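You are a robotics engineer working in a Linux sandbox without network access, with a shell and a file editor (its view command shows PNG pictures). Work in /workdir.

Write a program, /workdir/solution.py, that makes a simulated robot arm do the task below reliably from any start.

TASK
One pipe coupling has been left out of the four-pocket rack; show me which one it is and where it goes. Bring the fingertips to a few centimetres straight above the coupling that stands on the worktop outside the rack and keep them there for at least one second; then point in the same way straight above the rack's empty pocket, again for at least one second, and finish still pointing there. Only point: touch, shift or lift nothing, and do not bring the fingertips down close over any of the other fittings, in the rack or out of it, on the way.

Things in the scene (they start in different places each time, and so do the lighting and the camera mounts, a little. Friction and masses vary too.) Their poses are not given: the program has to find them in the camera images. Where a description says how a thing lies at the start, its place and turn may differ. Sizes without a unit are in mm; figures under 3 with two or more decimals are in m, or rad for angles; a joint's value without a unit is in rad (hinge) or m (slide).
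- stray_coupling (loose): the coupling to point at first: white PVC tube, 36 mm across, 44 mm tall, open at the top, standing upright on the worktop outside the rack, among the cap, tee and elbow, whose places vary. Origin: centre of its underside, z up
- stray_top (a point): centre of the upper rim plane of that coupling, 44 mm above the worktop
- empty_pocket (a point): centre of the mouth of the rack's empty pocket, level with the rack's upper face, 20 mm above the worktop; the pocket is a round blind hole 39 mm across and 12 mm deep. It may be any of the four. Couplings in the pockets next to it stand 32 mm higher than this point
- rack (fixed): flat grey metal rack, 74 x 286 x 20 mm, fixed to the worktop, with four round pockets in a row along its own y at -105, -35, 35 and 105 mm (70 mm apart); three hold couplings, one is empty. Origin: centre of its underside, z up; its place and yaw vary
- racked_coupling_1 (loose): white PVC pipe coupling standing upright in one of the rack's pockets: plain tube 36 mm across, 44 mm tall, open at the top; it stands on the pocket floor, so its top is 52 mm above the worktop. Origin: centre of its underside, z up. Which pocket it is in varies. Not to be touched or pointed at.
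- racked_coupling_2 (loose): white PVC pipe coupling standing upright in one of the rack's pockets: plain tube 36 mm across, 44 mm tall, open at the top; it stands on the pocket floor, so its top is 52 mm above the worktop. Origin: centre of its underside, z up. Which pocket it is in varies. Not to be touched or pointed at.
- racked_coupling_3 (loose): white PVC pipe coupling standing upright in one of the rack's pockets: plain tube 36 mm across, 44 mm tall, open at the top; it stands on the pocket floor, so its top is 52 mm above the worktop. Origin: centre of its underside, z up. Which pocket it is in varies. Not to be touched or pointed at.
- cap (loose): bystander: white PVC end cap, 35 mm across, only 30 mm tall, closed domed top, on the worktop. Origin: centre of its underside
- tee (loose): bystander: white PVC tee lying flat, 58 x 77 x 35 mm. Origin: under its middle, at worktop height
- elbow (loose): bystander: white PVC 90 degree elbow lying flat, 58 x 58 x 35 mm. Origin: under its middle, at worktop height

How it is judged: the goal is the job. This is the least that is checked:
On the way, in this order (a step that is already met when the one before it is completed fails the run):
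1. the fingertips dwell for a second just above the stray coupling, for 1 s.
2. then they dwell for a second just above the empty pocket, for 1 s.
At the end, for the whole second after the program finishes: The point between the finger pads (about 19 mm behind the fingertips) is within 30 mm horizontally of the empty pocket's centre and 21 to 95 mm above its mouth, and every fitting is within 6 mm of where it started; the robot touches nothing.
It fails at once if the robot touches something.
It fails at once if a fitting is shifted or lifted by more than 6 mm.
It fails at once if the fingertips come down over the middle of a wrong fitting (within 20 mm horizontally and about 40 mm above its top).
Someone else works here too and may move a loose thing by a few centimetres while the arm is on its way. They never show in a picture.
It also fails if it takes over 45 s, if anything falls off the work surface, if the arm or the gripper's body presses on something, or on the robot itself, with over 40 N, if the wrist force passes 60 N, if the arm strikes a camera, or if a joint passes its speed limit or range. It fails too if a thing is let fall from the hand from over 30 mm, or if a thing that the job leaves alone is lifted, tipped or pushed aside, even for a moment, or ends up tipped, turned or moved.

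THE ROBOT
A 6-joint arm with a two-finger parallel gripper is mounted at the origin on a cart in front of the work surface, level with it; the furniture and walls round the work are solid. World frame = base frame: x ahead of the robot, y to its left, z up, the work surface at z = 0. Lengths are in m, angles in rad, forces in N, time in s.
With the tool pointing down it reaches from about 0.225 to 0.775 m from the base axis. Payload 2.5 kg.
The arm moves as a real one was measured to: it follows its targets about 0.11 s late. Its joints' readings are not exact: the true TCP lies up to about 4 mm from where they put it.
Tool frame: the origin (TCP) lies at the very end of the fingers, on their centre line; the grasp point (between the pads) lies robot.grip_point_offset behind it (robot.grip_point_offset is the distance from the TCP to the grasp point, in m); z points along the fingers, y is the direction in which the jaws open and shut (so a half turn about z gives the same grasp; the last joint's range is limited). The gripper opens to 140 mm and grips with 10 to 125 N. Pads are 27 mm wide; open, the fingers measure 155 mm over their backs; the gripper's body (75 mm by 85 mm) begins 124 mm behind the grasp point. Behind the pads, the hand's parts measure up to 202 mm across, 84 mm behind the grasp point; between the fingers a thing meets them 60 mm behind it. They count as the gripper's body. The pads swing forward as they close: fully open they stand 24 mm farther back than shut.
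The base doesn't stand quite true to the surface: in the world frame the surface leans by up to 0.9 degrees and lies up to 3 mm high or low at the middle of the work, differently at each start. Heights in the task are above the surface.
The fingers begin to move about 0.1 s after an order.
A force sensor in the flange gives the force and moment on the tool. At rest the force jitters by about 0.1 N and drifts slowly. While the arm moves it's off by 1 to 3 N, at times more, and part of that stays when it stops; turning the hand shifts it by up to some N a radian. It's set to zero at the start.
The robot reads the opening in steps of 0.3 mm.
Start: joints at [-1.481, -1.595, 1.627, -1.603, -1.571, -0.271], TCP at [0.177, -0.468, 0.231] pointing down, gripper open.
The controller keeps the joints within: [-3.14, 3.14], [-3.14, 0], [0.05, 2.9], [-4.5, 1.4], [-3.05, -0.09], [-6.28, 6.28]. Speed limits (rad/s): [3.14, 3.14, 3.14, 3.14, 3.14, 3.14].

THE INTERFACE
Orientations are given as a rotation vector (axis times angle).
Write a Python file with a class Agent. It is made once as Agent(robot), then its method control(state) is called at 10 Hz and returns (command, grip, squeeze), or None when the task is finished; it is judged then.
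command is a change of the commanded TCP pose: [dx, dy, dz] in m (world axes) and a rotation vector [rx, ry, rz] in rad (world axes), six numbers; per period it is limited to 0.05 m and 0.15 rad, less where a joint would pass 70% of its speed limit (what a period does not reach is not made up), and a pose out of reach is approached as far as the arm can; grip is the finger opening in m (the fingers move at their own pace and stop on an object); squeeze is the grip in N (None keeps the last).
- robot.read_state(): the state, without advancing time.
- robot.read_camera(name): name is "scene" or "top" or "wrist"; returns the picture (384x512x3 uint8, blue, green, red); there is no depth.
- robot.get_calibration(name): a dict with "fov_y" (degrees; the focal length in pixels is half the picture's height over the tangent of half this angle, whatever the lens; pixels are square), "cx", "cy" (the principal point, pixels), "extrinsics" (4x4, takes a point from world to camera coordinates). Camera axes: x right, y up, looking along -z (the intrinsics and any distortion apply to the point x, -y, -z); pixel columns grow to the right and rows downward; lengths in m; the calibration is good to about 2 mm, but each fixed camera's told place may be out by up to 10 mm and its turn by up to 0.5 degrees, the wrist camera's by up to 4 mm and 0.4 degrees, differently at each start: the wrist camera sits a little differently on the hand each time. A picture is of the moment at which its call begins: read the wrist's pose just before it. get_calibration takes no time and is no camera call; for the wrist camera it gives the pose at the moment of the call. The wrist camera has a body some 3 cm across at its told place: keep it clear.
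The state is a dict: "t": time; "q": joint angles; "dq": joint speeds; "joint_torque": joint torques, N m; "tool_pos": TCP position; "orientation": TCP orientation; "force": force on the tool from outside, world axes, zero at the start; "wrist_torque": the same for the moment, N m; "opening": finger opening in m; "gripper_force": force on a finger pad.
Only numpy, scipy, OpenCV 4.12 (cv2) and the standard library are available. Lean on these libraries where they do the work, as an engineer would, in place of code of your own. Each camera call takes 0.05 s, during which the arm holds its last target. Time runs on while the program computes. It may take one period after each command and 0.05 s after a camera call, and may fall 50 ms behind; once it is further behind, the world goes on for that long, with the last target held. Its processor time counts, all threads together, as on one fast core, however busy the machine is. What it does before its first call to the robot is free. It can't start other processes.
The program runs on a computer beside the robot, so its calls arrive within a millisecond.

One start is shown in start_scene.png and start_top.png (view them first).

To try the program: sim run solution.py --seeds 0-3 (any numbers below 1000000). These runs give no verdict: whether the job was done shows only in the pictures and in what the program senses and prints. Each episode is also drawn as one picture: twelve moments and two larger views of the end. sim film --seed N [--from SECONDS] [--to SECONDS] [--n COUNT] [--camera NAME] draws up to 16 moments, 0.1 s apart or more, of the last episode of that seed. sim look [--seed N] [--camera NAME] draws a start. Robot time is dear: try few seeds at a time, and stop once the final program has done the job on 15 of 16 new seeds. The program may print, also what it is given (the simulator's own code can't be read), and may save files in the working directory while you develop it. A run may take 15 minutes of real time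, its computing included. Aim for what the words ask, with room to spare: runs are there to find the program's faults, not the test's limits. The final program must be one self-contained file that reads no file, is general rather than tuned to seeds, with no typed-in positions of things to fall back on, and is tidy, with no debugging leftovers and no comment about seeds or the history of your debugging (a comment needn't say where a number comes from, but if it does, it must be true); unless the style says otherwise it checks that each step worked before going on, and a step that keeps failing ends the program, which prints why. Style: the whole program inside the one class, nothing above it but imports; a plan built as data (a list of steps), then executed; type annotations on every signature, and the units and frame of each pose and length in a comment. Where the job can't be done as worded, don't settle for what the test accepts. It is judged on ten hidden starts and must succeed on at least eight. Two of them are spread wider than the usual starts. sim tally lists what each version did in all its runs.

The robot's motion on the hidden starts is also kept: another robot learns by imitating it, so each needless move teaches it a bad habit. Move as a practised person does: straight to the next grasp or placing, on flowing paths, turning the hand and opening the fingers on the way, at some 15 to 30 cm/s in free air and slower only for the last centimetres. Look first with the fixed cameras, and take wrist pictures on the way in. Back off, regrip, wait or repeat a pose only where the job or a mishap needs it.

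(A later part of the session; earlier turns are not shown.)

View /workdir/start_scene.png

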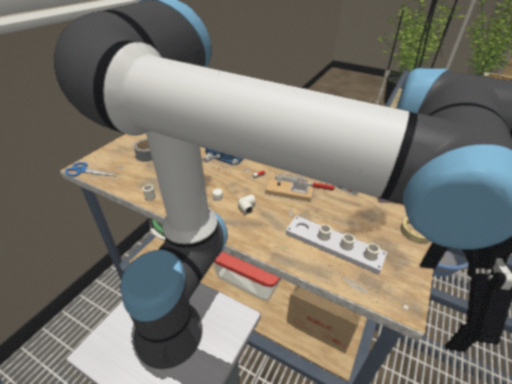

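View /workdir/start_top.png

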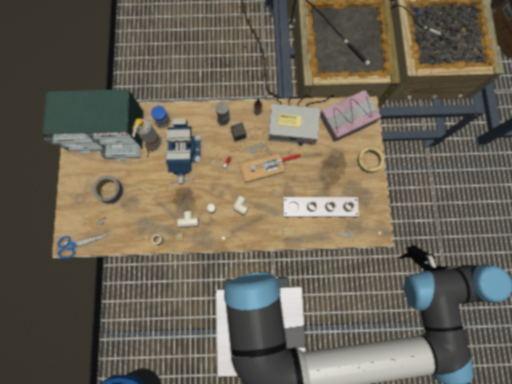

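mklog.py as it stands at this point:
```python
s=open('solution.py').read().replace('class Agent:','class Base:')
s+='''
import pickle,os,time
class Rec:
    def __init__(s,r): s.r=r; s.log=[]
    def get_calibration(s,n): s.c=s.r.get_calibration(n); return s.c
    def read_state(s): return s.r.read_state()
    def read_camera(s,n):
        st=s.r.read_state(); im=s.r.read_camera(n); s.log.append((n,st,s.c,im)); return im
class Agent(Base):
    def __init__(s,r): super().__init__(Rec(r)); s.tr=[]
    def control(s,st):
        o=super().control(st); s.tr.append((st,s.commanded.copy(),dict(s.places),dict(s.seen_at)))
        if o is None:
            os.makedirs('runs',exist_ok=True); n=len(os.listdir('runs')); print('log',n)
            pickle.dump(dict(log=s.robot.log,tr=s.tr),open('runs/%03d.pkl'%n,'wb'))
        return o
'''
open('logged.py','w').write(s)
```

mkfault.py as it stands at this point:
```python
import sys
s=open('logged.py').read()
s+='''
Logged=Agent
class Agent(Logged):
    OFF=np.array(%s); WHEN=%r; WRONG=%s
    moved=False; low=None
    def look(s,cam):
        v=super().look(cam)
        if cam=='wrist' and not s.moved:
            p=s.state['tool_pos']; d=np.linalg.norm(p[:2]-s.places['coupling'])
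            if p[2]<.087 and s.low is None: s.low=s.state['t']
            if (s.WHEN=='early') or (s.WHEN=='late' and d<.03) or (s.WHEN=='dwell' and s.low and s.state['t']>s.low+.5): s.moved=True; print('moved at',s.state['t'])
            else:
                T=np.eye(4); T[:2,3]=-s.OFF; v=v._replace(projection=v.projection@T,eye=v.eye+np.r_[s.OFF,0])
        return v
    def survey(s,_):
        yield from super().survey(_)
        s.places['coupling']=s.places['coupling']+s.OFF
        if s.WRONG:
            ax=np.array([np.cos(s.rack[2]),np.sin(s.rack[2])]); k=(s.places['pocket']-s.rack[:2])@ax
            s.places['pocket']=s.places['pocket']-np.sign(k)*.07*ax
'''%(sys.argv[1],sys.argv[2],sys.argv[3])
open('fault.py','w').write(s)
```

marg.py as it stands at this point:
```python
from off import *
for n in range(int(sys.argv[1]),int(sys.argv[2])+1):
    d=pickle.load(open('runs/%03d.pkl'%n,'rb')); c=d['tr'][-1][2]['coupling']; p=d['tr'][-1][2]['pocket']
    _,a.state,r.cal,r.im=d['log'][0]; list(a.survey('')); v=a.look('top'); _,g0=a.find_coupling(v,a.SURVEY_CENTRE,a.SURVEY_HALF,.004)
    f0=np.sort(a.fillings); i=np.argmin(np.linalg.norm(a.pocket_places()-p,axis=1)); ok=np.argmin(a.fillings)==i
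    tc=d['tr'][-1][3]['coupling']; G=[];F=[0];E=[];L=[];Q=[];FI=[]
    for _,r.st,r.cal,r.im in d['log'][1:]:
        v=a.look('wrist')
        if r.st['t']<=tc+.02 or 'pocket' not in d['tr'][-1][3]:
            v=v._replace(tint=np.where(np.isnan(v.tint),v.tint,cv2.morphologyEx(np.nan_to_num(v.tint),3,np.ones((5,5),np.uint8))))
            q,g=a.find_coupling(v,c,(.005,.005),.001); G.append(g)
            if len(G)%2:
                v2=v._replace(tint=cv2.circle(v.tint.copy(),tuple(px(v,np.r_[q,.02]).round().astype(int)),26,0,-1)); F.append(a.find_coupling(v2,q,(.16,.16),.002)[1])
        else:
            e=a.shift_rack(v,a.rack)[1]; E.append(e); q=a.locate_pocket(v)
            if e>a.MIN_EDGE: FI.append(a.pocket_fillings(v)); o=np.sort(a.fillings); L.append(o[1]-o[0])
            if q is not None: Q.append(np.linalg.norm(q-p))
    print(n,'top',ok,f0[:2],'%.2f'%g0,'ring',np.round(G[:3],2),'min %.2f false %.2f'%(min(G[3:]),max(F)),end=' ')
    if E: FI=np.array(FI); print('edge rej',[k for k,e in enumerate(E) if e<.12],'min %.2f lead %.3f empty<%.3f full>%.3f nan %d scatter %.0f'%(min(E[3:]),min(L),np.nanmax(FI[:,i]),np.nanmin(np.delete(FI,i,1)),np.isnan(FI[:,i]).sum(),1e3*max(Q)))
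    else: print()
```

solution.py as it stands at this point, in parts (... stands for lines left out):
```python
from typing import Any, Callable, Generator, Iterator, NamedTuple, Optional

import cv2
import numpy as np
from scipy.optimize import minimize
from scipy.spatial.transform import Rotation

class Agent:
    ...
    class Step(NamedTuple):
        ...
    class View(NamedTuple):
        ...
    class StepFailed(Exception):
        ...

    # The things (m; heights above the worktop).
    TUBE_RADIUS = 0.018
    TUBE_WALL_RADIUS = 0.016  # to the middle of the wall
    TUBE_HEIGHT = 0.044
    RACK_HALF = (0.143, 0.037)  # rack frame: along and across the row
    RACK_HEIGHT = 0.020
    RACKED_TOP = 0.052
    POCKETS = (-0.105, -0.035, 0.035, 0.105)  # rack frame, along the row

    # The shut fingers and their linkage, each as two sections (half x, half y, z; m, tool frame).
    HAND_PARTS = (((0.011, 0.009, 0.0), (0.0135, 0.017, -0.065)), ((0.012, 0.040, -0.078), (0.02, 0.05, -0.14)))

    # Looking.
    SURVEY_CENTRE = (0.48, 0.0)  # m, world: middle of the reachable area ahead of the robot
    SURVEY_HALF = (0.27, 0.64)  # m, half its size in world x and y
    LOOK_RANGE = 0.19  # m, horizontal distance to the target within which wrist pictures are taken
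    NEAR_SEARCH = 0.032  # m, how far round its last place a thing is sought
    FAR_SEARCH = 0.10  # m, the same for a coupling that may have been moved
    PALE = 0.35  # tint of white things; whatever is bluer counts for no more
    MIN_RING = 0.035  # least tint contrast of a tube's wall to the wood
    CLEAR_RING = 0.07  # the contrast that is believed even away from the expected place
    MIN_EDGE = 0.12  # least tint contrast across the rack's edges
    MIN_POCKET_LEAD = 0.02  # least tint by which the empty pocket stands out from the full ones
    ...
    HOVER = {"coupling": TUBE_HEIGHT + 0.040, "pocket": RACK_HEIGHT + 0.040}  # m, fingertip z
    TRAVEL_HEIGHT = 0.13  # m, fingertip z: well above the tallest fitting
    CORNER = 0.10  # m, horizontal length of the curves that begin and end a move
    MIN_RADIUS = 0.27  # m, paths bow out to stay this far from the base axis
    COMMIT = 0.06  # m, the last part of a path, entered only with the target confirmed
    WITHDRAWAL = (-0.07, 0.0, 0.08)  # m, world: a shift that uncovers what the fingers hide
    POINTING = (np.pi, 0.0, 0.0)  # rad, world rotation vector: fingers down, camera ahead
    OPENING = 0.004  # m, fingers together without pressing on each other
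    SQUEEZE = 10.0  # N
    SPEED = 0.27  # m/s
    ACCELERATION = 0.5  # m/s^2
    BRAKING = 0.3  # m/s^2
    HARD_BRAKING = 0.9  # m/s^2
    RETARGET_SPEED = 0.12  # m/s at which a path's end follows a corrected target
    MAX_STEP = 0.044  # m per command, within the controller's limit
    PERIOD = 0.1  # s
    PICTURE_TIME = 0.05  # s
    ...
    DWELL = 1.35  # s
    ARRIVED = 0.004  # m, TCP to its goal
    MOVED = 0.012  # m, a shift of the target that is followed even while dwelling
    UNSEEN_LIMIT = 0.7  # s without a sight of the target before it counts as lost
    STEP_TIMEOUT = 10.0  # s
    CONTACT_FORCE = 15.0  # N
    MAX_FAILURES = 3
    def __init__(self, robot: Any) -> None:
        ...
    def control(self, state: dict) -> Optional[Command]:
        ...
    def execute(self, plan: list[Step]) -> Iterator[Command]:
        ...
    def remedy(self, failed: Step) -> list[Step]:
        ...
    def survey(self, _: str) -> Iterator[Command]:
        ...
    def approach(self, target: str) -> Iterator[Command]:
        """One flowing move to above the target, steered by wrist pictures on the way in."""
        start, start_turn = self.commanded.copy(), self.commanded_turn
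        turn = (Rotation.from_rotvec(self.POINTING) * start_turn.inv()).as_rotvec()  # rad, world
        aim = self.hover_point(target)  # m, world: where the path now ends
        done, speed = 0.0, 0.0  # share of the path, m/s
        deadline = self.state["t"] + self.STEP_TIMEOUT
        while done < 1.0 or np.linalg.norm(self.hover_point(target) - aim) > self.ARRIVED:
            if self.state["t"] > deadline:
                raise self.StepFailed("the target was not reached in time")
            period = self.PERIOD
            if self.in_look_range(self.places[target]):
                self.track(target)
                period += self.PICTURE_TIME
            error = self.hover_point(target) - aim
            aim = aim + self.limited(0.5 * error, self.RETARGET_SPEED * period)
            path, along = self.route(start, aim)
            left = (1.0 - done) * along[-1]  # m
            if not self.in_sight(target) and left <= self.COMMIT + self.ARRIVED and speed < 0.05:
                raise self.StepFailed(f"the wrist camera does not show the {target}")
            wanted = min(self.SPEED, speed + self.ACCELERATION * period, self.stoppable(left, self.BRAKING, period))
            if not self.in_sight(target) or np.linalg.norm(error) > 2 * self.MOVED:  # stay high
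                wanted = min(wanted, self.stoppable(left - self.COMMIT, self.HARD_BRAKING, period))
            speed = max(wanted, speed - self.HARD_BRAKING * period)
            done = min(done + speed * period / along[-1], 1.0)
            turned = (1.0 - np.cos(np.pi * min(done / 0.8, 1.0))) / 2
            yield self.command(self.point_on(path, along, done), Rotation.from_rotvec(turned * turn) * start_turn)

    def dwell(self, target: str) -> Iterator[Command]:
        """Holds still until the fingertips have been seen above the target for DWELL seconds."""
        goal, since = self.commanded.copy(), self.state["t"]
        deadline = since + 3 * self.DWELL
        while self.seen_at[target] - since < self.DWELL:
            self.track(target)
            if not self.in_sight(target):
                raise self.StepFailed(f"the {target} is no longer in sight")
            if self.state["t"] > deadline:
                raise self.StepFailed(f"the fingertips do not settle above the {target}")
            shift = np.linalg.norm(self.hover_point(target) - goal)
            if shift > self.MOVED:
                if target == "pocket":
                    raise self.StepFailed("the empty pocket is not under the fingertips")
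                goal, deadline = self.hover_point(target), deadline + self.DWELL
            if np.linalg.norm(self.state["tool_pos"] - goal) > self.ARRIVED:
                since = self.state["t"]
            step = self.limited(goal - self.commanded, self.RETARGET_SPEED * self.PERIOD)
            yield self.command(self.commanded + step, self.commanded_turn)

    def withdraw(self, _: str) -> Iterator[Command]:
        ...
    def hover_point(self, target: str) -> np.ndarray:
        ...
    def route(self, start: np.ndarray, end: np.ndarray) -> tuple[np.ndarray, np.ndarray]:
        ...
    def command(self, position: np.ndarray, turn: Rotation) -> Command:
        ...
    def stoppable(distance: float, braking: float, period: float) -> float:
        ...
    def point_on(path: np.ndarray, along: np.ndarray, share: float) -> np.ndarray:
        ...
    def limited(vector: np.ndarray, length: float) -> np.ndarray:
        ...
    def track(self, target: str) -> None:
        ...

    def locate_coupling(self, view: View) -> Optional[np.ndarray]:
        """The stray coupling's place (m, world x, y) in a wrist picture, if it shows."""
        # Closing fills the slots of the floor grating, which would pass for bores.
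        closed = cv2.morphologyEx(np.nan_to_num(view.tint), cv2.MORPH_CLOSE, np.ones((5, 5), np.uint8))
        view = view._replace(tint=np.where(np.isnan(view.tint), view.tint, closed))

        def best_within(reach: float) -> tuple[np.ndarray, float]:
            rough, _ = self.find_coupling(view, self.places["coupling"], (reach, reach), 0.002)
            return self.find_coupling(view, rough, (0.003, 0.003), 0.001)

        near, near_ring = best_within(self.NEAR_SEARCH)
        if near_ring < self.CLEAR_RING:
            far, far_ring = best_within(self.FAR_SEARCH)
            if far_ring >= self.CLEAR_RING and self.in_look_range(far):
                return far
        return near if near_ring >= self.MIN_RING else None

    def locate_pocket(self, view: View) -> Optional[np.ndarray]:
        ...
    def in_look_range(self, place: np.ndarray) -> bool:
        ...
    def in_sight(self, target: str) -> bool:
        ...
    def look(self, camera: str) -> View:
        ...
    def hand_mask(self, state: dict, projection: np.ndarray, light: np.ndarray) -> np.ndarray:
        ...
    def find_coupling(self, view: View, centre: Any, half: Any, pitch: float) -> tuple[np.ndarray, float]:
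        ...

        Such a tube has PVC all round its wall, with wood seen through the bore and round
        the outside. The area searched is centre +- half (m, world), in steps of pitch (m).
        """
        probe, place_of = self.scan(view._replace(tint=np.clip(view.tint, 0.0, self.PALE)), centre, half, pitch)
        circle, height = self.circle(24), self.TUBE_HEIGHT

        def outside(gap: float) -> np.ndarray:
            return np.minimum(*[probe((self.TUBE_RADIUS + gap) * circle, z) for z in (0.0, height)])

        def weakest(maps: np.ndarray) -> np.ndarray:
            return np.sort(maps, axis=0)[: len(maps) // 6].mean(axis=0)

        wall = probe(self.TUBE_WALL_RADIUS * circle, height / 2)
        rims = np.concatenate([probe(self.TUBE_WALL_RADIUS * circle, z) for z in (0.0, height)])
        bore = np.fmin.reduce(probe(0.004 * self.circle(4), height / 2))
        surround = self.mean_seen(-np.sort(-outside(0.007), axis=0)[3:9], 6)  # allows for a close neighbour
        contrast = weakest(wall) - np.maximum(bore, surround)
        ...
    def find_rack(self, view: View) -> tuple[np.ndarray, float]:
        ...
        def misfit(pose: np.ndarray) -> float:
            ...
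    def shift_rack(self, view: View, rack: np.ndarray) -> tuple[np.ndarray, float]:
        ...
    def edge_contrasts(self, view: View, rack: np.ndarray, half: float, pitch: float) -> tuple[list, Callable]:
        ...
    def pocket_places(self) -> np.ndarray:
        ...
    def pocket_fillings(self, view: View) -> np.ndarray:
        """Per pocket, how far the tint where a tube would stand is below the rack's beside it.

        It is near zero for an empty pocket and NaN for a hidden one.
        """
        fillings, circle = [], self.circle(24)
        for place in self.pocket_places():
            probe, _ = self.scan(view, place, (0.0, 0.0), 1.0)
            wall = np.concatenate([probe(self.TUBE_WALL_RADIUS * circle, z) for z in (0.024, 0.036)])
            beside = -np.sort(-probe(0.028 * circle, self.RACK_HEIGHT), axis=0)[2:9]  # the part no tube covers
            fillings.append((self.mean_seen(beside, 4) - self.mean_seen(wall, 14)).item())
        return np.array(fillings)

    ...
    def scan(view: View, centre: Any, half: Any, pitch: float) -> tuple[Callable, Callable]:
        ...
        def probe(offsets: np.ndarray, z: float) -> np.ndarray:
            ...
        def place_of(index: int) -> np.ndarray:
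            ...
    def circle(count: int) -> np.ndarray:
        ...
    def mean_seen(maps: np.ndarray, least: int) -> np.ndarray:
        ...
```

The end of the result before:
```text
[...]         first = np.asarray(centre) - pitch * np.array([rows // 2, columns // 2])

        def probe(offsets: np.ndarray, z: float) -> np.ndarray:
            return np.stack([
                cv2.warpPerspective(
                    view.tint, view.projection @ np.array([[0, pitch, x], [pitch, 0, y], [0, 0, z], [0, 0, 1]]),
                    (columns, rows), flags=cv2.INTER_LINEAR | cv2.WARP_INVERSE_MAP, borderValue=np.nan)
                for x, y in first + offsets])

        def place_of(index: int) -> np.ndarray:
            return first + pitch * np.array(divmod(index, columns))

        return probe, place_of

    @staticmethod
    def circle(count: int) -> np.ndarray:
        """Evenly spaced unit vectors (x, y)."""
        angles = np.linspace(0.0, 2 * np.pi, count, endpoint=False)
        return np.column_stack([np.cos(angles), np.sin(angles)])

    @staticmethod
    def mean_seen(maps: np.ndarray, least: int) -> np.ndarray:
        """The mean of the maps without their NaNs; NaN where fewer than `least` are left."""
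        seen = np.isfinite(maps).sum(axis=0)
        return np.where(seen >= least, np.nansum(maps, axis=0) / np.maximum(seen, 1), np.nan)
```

```bash
cd /workdir; sed -i 's/np.nan_to_num(v.tint),3/np.nan_to_num(v.tint,nan=.35),3/' marg.py; python3 marg.py 0 14 | cut -c1-85
```

```text
0 top True [0.031 0.102] 0.09 ring [0.02 0.18 0.17] min 0.16 false 0.02 edge rej [] m
1 top True [0.007 0.04 ] 0.17 ring [0.14 0.16 0.15] min 0.15 false 0.10 edge rej [0, 
2 top True [0.011 0.145] 0.17 ring [0.17 0.17 0.17] min 0.17 false 0.01 edge rej [] m
3 top True [0.01  0.124] 0.14 ring [-0.26  0.19  0.21] min 0.20 false 0.06 edge rej [
4 top True [0.014 0.081] 0.18 ring [ 0.   -0.28  0.14] min 0.20 false 0.01 edge rej [
5 top True [0.023 0.094] 0.21 ring [0.12 0.12 0.16] min 0.14 false 0.02 edge rej [] m
6 top True [0.012 0.079] 0.19 ring [0.02 0.21 0.22] min 0.00 false 0.01 edge rej [] m
7 top True [0.014 0.147] 0.12 ring [0.07 0.2  0.21] min 0.21 false 0.01 edge rej [] m
8 top True [0.021 0.086] 0.20 ring [0.01 0.23 0.2 ] min 0.21 false 0.01 edge rej [] m
9 top True [0.002 0.036] 0.15 ring [0.08 0.09 0.08] min 0.08 false 0.04 edge rej [] m
10 top True [0.02  0.135] 0.15 ring [0.04 0.15 0.16] min 0.16 false 0.05 edge rej [] 
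11 top True [0.002 0.097] 0.17 ring [0.11 0.21 0.2 ] min 0.21 false 0.06 edge rej [] 
12 top True [0.008 0.113] 0.12 ring [-0.16  0.16  0.16] min 0.15 false 0.04 
13 top True [0.023 0.094] 0.23 ring [0.16 0.24 0.26] min 0.25 false 0.01 edge rej [] 
14 top True [-0.001  0.043] 0.10 ring [0.1  0.17 0.17] min 0.18 false 0.02 edge rej [
```

```bash
cd /workdir; python3 - <<'E'
s=open('solution.py').read()
def rep(a,b):
    global s
    assert s.count(a)==1,a
    s=s.replace(a,b)
rep('''        closed = cv2.morphologyEx(np.nan_to_num(view.tint), cv2.MORPH_CLOSE, np.ones((5, 5), np.uint8))
''','''        closed = cv2.morphologyEx(np.nan_to_num(view.tint, nan=self.PALE), cv2.MORPH_CLOSE, np.ones((5, 5), np.uint8))
''')
rep("Generator, ","")
rep("    RACKED_TOP = 0.052\n","")
rep('''            wall = np.concatenate([probe(self.TUBE_WALL_RADIUS * circle, z) for z in (0.024, 0.036)])
            beside = -np.sort(-probe(0.028 * circle, self.RACK_HEIGHT), axis=0)[2:9]  # the part no tube covers
''','''            wall = np.concatenate([probe(self.TUBE_WALL_RADIUS * circle, z) for z in (0.024, 0.036)])  # z in m
            face = probe(0.028 * circle, self.RACK_HEIGHT)  # radius in m
            beside = -np.sort(-face, axis=0)[2:9]  # the part that no tube covers
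''')
rep('''        def outside(gap: float) -> np.ndarray:
''','''        def outside(gap: float) -> np.ndarray:
            """Tints at a gap (m) outside the tube's outline."""
''')
rep('''        def weakest(maps: np.ndarray) -> np.ndarray:
''','''        def weakest(maps: np.ndarray) -> np.ndarray:
            """The mean of the lowest sixth."""
''')
rep('''        def best_within(reach: float) -> tuple[np.ndarray, float]:
''','''        def best_within(reach: float) -> tuple[np.ndarray, float]:
            """The best place (m, world x, y) within reach (m) of the last, and its contrast."""
''')
rep("* pitch\n        matches","* pitch  # m, world axes, from the rack's centre\n        matches")
rep('''        start, start_turn = self.commanded.copy(), self.commanded_turn
''','''        start, start_turn = self.commanded.copy(), self.commanded_turn  # m, world
''')
rep('''self.commanded.copy(), self.state["t"]
''','''self.commanded.copy(), self.state["t"]  # m (world), s
''')
open('solution.py','w').write(s)
E
python3 mklog.py; sim run logged.py --seeds 106; python3 mkfault.py "[0.035,0.03]" late 1; sim run fault.py --seeds 28; python3 rep.py 15 16 16 | tail -62
```

View /workdir/m.png

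```text
seed 106: ran (11.16 s, 0.16 s of it while the program computed)
  peaks (forces smoothed over 0.04 s; joint_speed as a share of its limit): {'wrist_N': 3.43, 'joint_speed': 0.3}
  printed:
    Done: pointed at the stray coupling, now pointing at the empty pocket.
    log 15
seed 106 drawn, picture: /workdir/pics/film_20_106.png
1 run
seed 28: ran (12.44 s, 0.14 s of it while the program computed)
  peaks (forces smoothed over 0.04 s; joint_speed as a share of its limit): {'wrist_N': 3.04, 'joint_speed': 0.26}
  printed:
    moved at 3.1417
    Step 'dwell coupling' failed: the coupling is no longer in sight.
    Done: pointed at the stray coupling, now pointing at the empty pocket.
    log 16
seed 28 drawn, picture: /workdir/pics/film_21_28.png
1 run
2.99 [0.427 0.123 0.135] 0.195 [0.449 0.174] [ 0.461 -0.217]
3.14 [0.438 0.147 0.124] 0.152 [0.449 0.174] [ 0.461 -0.217]
3.29 [0.445 0.164 0.11 ] 0.107 [0.449 0.174] [ 0.461 -0.217]
3.44 [0.448 0.172 0.096] 0.062 [0.449 0.174] [ 0.461 -0.217]
3.59 [0.449 0.174 0.087] 0.019 [0.449 0.174] [ 0.461 -0.217]
3.74 [0.449 0.174 0.084] 0.001 [0.449 0.174] [ 0.461 -0.217]
3.89 [0.449 0.174 0.084] 0.0 [0.449 0.174] [ 0.461 -0.217]
3.99 [0.449 0.174 0.084] 0.0 [0.449 0.174] [ 0.461 -0.217]
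4.09 [0.449 0.174 0.084] 0.006 [0.449 0.174] [ 0.461 -0.217]
4.19 [0.449 0.174 0.085] 0.036 [0.449 0.174] [ 0.461 -0.217]
4.29 [0.448 0.174 0.088] 0.086 [0.449 0.174] [ 0.461 -0.217]
4.39 [0.447 0.174 0.097] 0.137 [0.449 0.174] [ 0.461 -0.217]
4.49 [0.441 0.174 0.109] 0.182 [0.449 0.174] [ 0.461 -0.217]
4.59 [0.43  0.174 0.124] 0.212 [0.449 0.174] [ 0.461 -0.217]
4.69 [0.415 0.174 0.139] 0.206 [0.449 0.174] [ 0.461 -0.217]
4.79 [0.399 0.174 0.151] 0.152 [0.449 0.174] [ 0.461 -0.217]
4.89 [0.386 0.174 0.16 ] 0.037 [0.414 0.144] [ 0.461 -0.217]
5.04 [0.382 0.174 0.163] 0.08 [0.414 0.144] [ 0.461 -0.217]
5.19 [0.391 0.17  0.156] 0.148 [0.414 0.144] [ 0.461 -0.217]
5.34 [0.405 0.161 0.142] 0.165 [0.414 0.144] [ 0.461 -0.217]
5.49 [0.414 0.152 0.121] 0.128 [0.414 0.144] [ 0.461 -0.217]
5.64 [0.416 0.147 0.102] 0.083 [0.413 0.143] [ 0.461 -0.217]
5.79 [0.415 0.145 0.09 ] 0.038 [0.414 0.144] [ 0.461 -0.217]
5.94 [0.414 0.144 0.084] 0.003 [0.414 0.143] [ 0.461 -0.217]
6.09 [0.414 0.144 0.084] 0.0 [0.413 0.143] [ 0.461 -0.217]
6.24 [0.414 0.144 0.084] 0.0 [0.414 0.143] [ 0.461 -0.217]
6.39 [0.414 0.144 0.084] 0.0 [0.414 0.143] [ 0.461 -0.217]
6.54 [0.414 0.144 0.084] 0.0 [0.414 0.143] [ 0.461 -0.217]
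6.69 [0.414 0.144 0.084] 0.0 [0.414 0.143] [ 0.461 -0.217]
6.84 [0.414 0.144 0.084] 0.0 [0.413 0.143] [ 0.461 -0.217]
6.99 [0.414 0.144 0.084] 0.0 [0.414 0.143] [ 0.461 -0.217]
7.14 [0.414 0.144 0.084] 0.0 [0.414 0.143] [ 0.461 -0.217]
7.29 [0.414 0.144 0.084] 0.01 [0.414 0.143] [ 0.461 -0.217]
7.39 [0.414 0.144 0.085] 0.05 [0.414 0.143] [ 0.461 -0.217]
7.49 [0.414 0.143 0.09 ] 0.097 [0.414 0.143] [ 0.461 -0.217]
7.59 [0.415 0.14  0.099] 0.145 [0.414 0.143] [ 0.461 -0.217]
7.69 [0.416 0.13  0.11 ] 0.195 [0.414 0.143] [ 0.461 -0.217]
7.79 [0.418 0.114 0.119] 0.24 [0.414 0.143] [ 0.461 -0.217]
7.89 [0.422 0.091 0.126] 0.263 [0.414 0.143] [ 0.461 -0.217]
7.99 [0.425 0.065 0.129] 0.269 [0.414 0.143] [ 0.461 -0.217]
8.09 [0.428 0.038 0.13 ] 0.27 [0.414 0.143] [ 0.461 -0.217]
8.19 [0.432 0.011 0.13 ] 0.27 [0.414 0.143] [ 0.461 -0.217]
8.29 [ 0.435 -0.015  0.13 ] 0.211 [0.414 0.143] [ 0.47  -0.158]
8.44 [ 0.44  -0.047  0.13 ] 0.21 [0.414 0.143] [ 0.468 -0.158]
8.59 [ 0.447 -0.078  0.13 ] 0.2 [0.414 0.143] [ 0.468 -0.158]
8.74 [ 0.454 -0.106  0.128] 0.184 [0.414 0.143] [ 0.47  -0.158]
8.89 [ 0.461 -0.132  0.118] 0.163 [0.414 0.143] [ 0.468 -0.158]
9.04 [ 0.466 -0.149  0.102] 0.133 [0.414 0.143] [ 0.468 -0.158]
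9.19 [ 0.468 -0.157  0.083] 0.095 [0.414 0.143] [ 0.468 -0.158]
9.34 [ 0.468 -0.158  0.069] 0.051 [0.414 0.143] [ 0.468 -0.158]
9.49 [ 0.468 -0.158  0.062] 0.01 [0.414 0.143] [ 0.468 -0.158]
9.64 [ 0.468 -0.158  0.06 ] 0.001 [0.414 0.143] [ 0.468 -0.158]
9.79 [ 0.468 -0.158  0.06 ] 0.0 [0.414 0.143] [ 0.468 -0.158]
9.94 [ 0.468 -0.158  0.06 ] 0.0 [0.414 0.143] [ 0.468 -0.158]
10.09 [ 0.468 -0.158  0.06 ] 0.0 [0.414 0.143] [ 0.468 -0.158]
10.24 [ 0.468 -0.158  0.06 ] 0.0 [0.414 0.143] [ 0.468 -0.158]
10.39 [ 0.468 -0.158  0.06 ] 0.0 [0.414 0.143] [ 0.468 -0.158]
10.54 [ 0.468 -0.158  0.06 ] 0.0 [0.414 0.143] [ 0.468 -0.158]
10.69 [ 0.468 -0.158  0.06 ] 0.0 [0.414 0.143] [ 0.468 -0.158]
10.84 [ 0.468 -0.158  0.06 ] 0.0 [0.414 0.143] [ 0.468 -0.158]
10.99 [ 0.468 -0.158  0.06 ] 0.0 [0.414 0.143] [ 0.468 -0.158]
16 T 11.1 c [0.414 0.143] dc [-33. -43.] dp [ 7.459 59.787] dwell 1.70 1.65 vmax 0.27 zmin over racked 0.128
```

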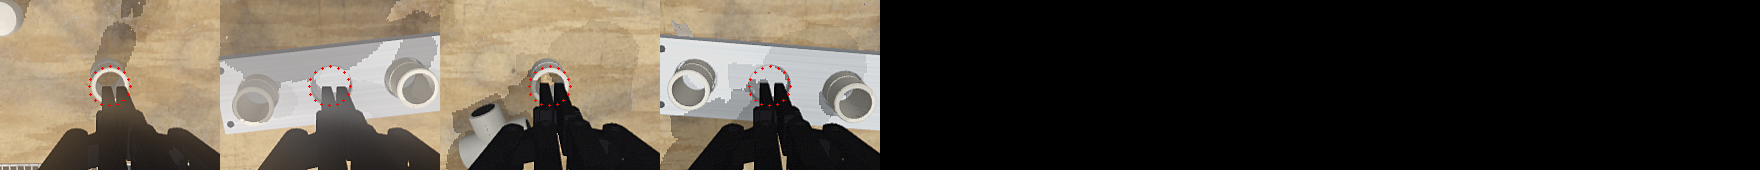

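```bash
cd /workdir; sim run solution.py --seeds 200-215 | tee final.txt | grep -v 'drawn\|printed:'
```

```text
seed 200: ran (12.14 s, 0.14 s of it while the program computed)
  peaks (forces smoothed over 0.04 s; joint_speed as a share of its limit): {'wrist_N': 3.52, 'joint_speed': 0.29}
    Done: pointed at the stray coupling, now pointing at the empty pocket.
seed 201: ran (11.06 s, 0.16 s of it while the program computed)
  peaks (forces smoothed over 0.04 s; joint_speed as a share of its limit): {'wrist_N': 3.36, 'joint_speed': 0.34}
    Done: pointed at the stray coupling, now pointing at the empty pocket.
seed 202: ran (10.3 s, 0.15 s of it while the program computed)
  peaks (forces smoothed over 0.04 s; joint_speed as a share of its limit): {'wrist_N': 3.41, 'joint_speed': 0.26}
    Done: pointed at the stray coupling, now pointing at the empty pocket.
seed 203: ran (9.94 s, 0.14 s of it while the program computed)
  peaks (forces smoothed over 0.04 s; joint_speed as a share of its limit): {'wrist_N': 3.4, 'joint_speed': 0.25}
    Done: pointed at the stray coupling, now pointing at the empty pocket.
seed 204: ran (9.97 s, 0.17 s of it while the program computed)
  peaks (forces smoothed over 0.04 s; joint_speed as a share of its limit): {'wrist_N': 3.36, 'joint_speed': 0.29}
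    Done: pointed at the stray coupling, now pointing at the empty pocket.
seed 205: ran (10.85 s, 0.15 s of it while the program computed)
  peaks (forces smoothed over 0.04 s; joint_speed as a share of its limit): {'wrist_N': 3.26, 'joint_speed': 0.3}
    Done: pointed at the stray coupling, now pointing at the empty pocket.
seed 206: ran (10.08 s, 0.18 s of it while the program computed)
  peaks (forces smoothed over 0.04 s; joint_speed as a share of its limit): {'wrist_N': 3.31, 'joint_speed': 0.27}
    Done: pointed at the stray coupling, now pointing at the empty pocket.
seed 207: ran (11.72 s, 0.17 s of it while the program computed)
  peaks (forces smoothed over 0.04 s; joint_speed as a share of its limit): {'wrist_N': 3.32, 'joint_speed': 0.31}
    Done: pointed at the stray coupling, now pointing at the empty pocket.
seed 208: ran (10.32 s, 0.17 s of it while the program computed)
  peaks (forces smoothed over 0.04 s; joint_speed as a share of its limit): {'wrist_N': 3.35, 'joint_speed': 0.27}
    Done: pointed at the stray coupling, now pointing at the empty pocket.
seed 209: ran (11.36 s, 0.16 s of it while the program computed)
  peaks (forces smoothed over 0.04 s; joint_speed as a share of its limit): {'wrist_N': 3.47, 'joint_speed': 0.25}
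    Done: pointed at the stray coupling, now pointing at the empty pocket.
seed 210: ran (10.07 s, 0.17 s of it while the program computed)
  peaks (forces smoothed over 0.04 s; joint_speed as a share of its limit): {'wrist_N': 3.51, 'joint_speed': 0.27}
    Done: pointed at the stray coupling, now pointing at the empty pocket.
seed 211: ran (10.49 s, 0.14 s of it while the program computed)
  peaks (forces smoothed over 0.04 s; joint_speed as a share of its limit): {'wrist_N': 3.45, 'joint_speed': 0.25}
    Done: pointed at the stray coupling, now pointing at the empty pocket.
seed 212: ran (11.5 s, 0.15 s of it while the program computed)
  peaks (forces smoothed over 0.04 s; joint_speed as a share of its limit): {'wrist_N': 3.38, 'joint_speed': 0.26}
    Done: pointed at the stray coupling, now pointing at the empty pocket.
seed 213: ran (11.08 s, 0.13 s of it while the program computed)
  peaks (forces smoothed over 0.04 s; joint_speed as a share of its limit): {'wrist_N': 3.38, 'joint_speed': 0.25}
    Done: pointed at the stray coupling, now pointing at the empty pocket.
seed 214: ran (12.49 s, 0.14 s of it while the program computed)
  peaks (forces smoothed over 0.04 s; joint_speed as a share of its limit): {'wrist_N': 3.25, 'joint_speed': 0.3}
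    Done: pointed at the stray coupling, now pointing at the empty pocket.
seed 215: ran (10.82 s, 0.17 s of it while the program computed)
  peaks (forces smoothed over 0.04 s; joint_speed as a share of its limit): {'wrist_N': 3.41, 'joint_speed': 0.31}
    Done: pointed at the stray coupling, now pointing at the empty pocket.
16 run
```

```bash
cd /workdir; for s in $(seq 200 215); do p=$(sim film --seed $s --from 3 --to 6.5 --n 8 --camera wrist | awk '{print $2}'); cp $p looks/w_$s.png; done; python3 -c "
import cv2; print(cv2.imread('looks/w_200.png').shape)
import glob,numpy as np
o=[cv2.resize(cv2.imread(glob.glob(f'pics/film_*_{s}.png')[0])[675:,:600],None,fx=.75,fy=.75,interpolation=cv2.INTER_AREA) for s in range(200,216)]
cv2.imwrite('m.png',np.vstack([np.hstack(o[i:i+4]) for i in range(0,16,4)]))
rows=[]
for s in range(200,216):
    im=cv2.imread(f'looks/w_{s}.png'); h,w=im.shape[0]//2,im.shape[1]//4
    rows.append(np.hstack([cv2.resize(im[r*h:(r+1)*h,c*w:(c+1)*w][int(h*.35):int(h*.7),int(w*.4):int(w*.7)],(120,105)) for r in (0,1) for c in range(4)]+[np.zeros((105,12,3),np.uint8)]))
cv2.imwrite('m2.png',np.hstack([np.vstack(rows[:8]),np.vstack(rows[8:])]))
"; sim tally
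```

View /workdir/m.png

View /workdir/m2.png

```text
(900, 1200, 3)
version 1, probe.py: 1 runs, on seeds 0; peak wrist force 0 N, highest fall 0 mm, largest shift of a thing to be left alone 0 mm
version 2, probe2.py: 3 runs, on seeds 12,20,23; peak wrist force 2 N, highest fall 0 mm, largest shift of a thing to be left alone 0 mm
version 3, logged.py: 4 runs, on seeds 10,14,20,32; peak wrist force 4 N, highest fall 0 mm, largest shift of a thing to be left alone 0 mm
version 4, fault.py: 1 runs, on seeds 6; peak wrist force 4 N, highest fall 0 mm, largest shift of a thing to be left alone 0 mm
version 5, fault.py: 1 runs, on seeds 9; peak wrist force 3 N, highest fall 0 mm, largest shift of a thing to be left alone 0 mm
version 6, fault.py: 1 runs, on seeds 16; peak wrist force 3 N, highest fall 0 mm, largest shift of a thing to be left alone 0 mm
version 7, logged.py: 8 runs, on seeds 100-107; peak wrist force 4 N, highest fall 0 mm, largest shift of a thing to be left alone 0 mm
version 8, logged.py: 1 runs, on seeds 106; peak wrist force 3 N, highest fall 0 mm, largest shift of a thing to be left alone 0 mm
version 9, fault.py: 1 runs, on seeds 28; peak wrist force 3 N, highest fall 0 mm, largest shift of a thing to be left alone 0 mm
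version 10, solution.py as it stands: 16 runs, on seeds 200-215; peak wrist force 4 N, highest fall 0 mm, largest shift of a thing to be left alone 0 mm
```

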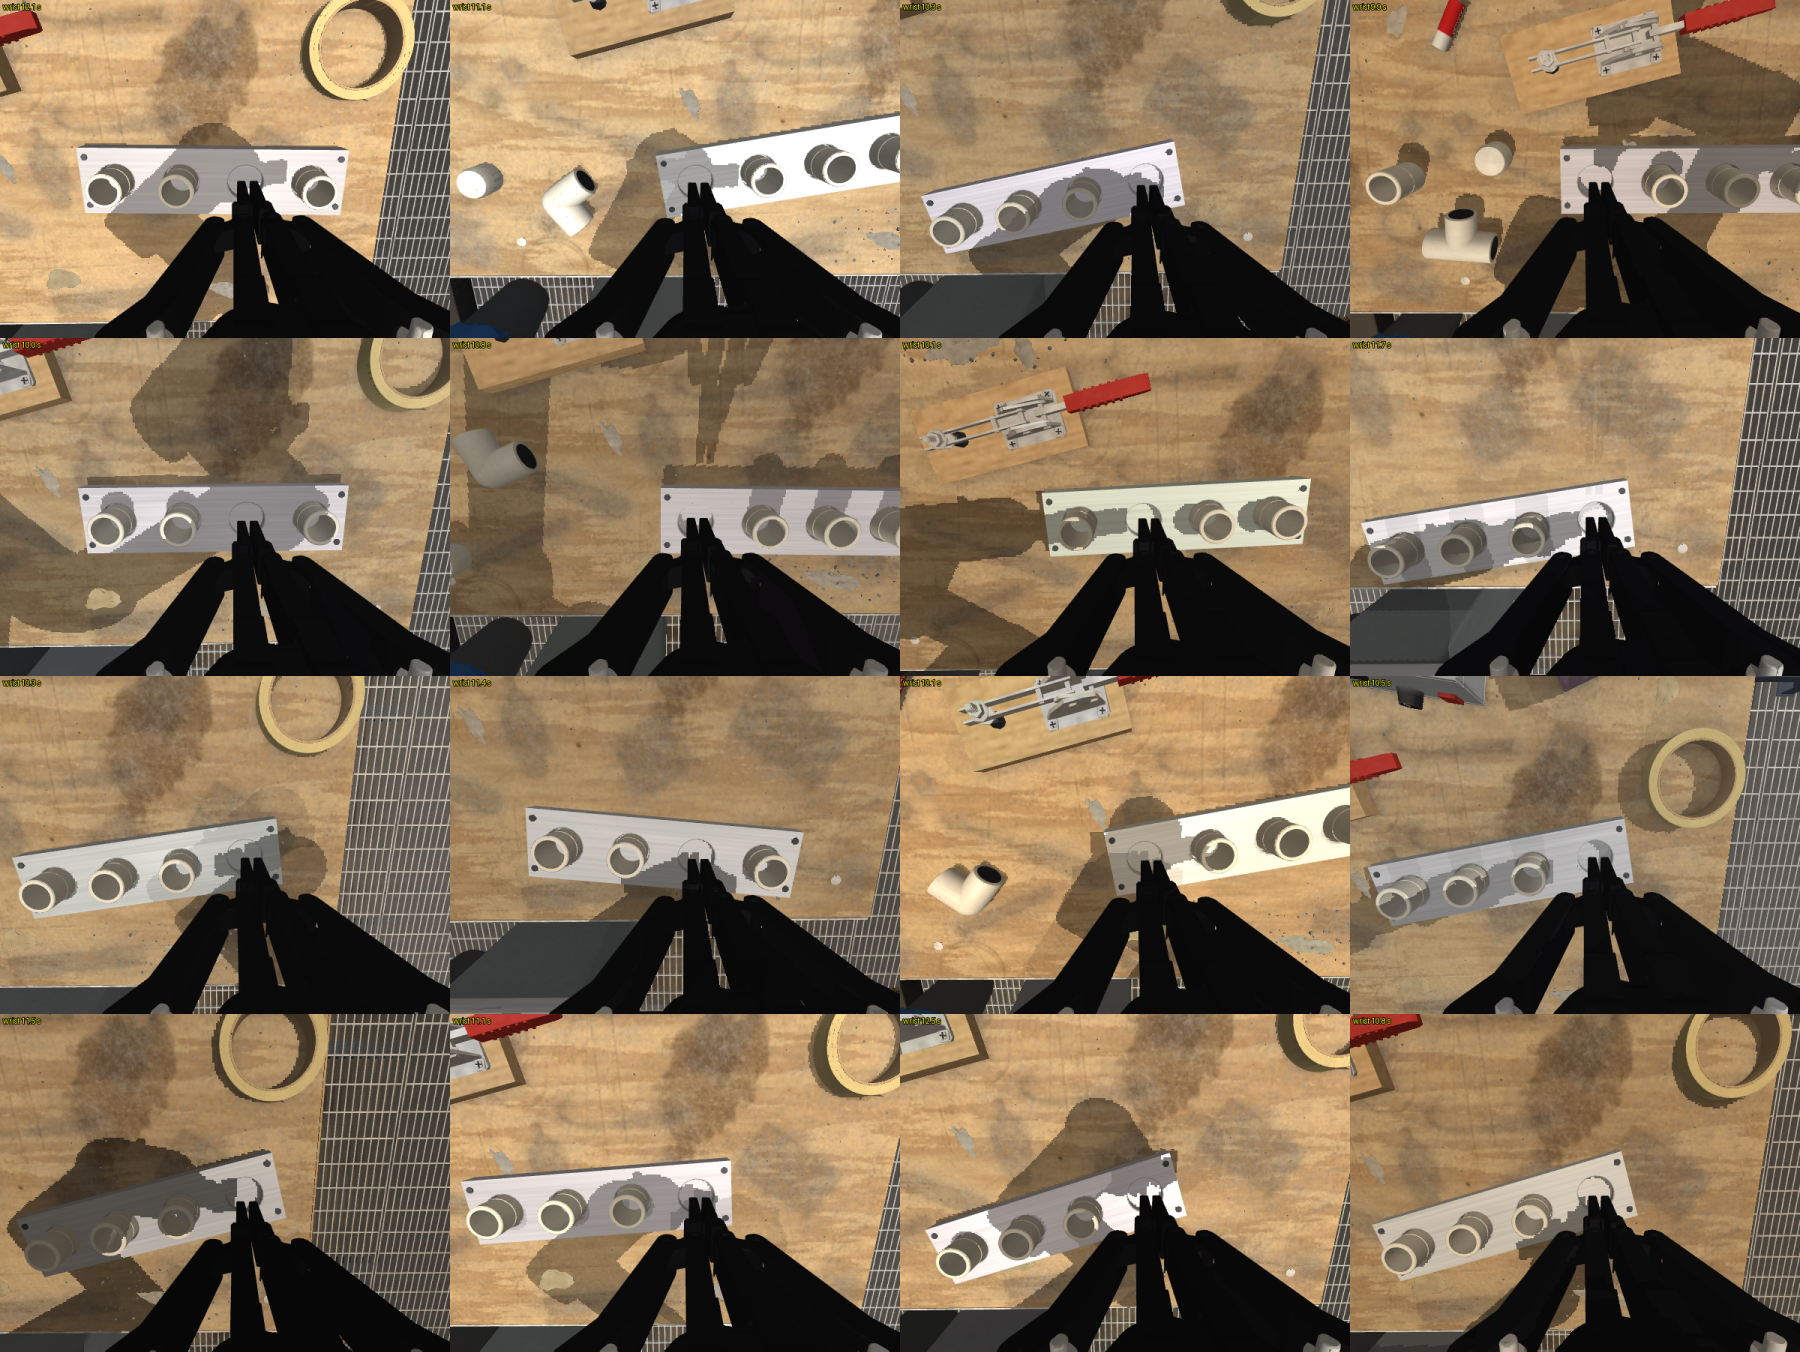

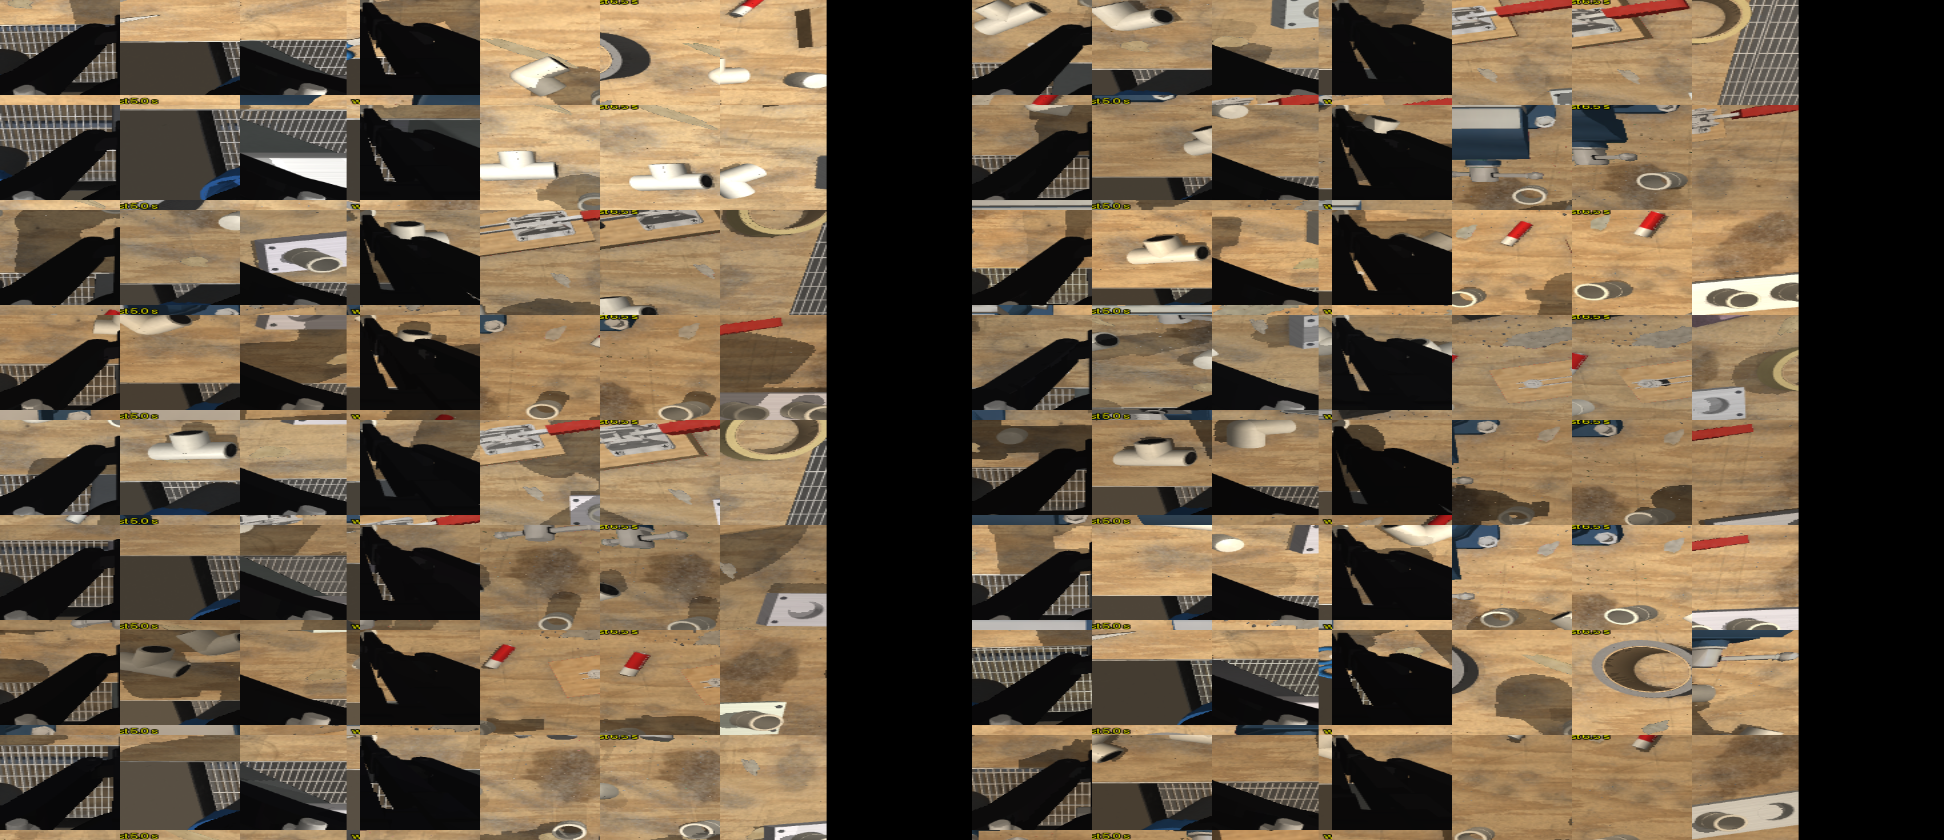

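```bash
cd /workdir; python3 -c "
import cv2,numpy as np
rows=[]
for s in range(200,216):
    im=cv2.imread(f'looks/w_{s}.png'); h,w=300,400
    rows.append(np.hstack([im[k//3*h:,k%3*w:][105:210,160:280] for k in range(8)]+[np.zeros((105,12,3),np.uint8)]))
cv2.imwrite('m2.png',np.hstack([np.vstack(rows[:8]),np.vstack(rows[8:])]))
"; grep -n -i 'seed\|debug\|pickle\|open(' solution.py
```

View /workdir/m2.png

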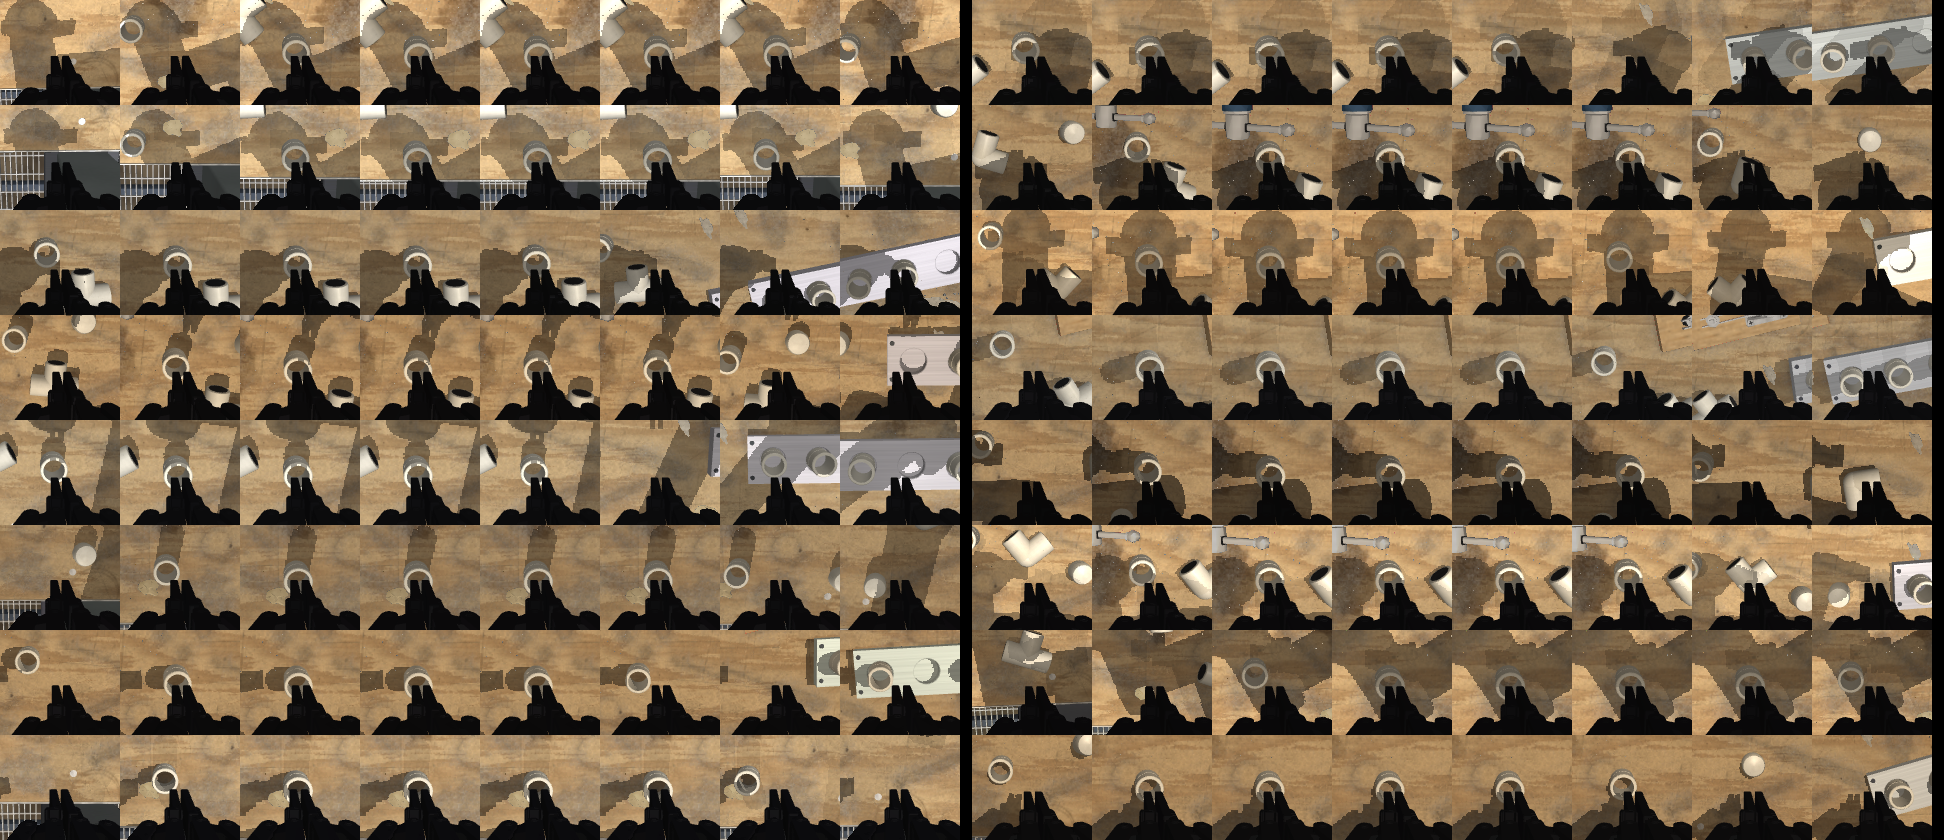

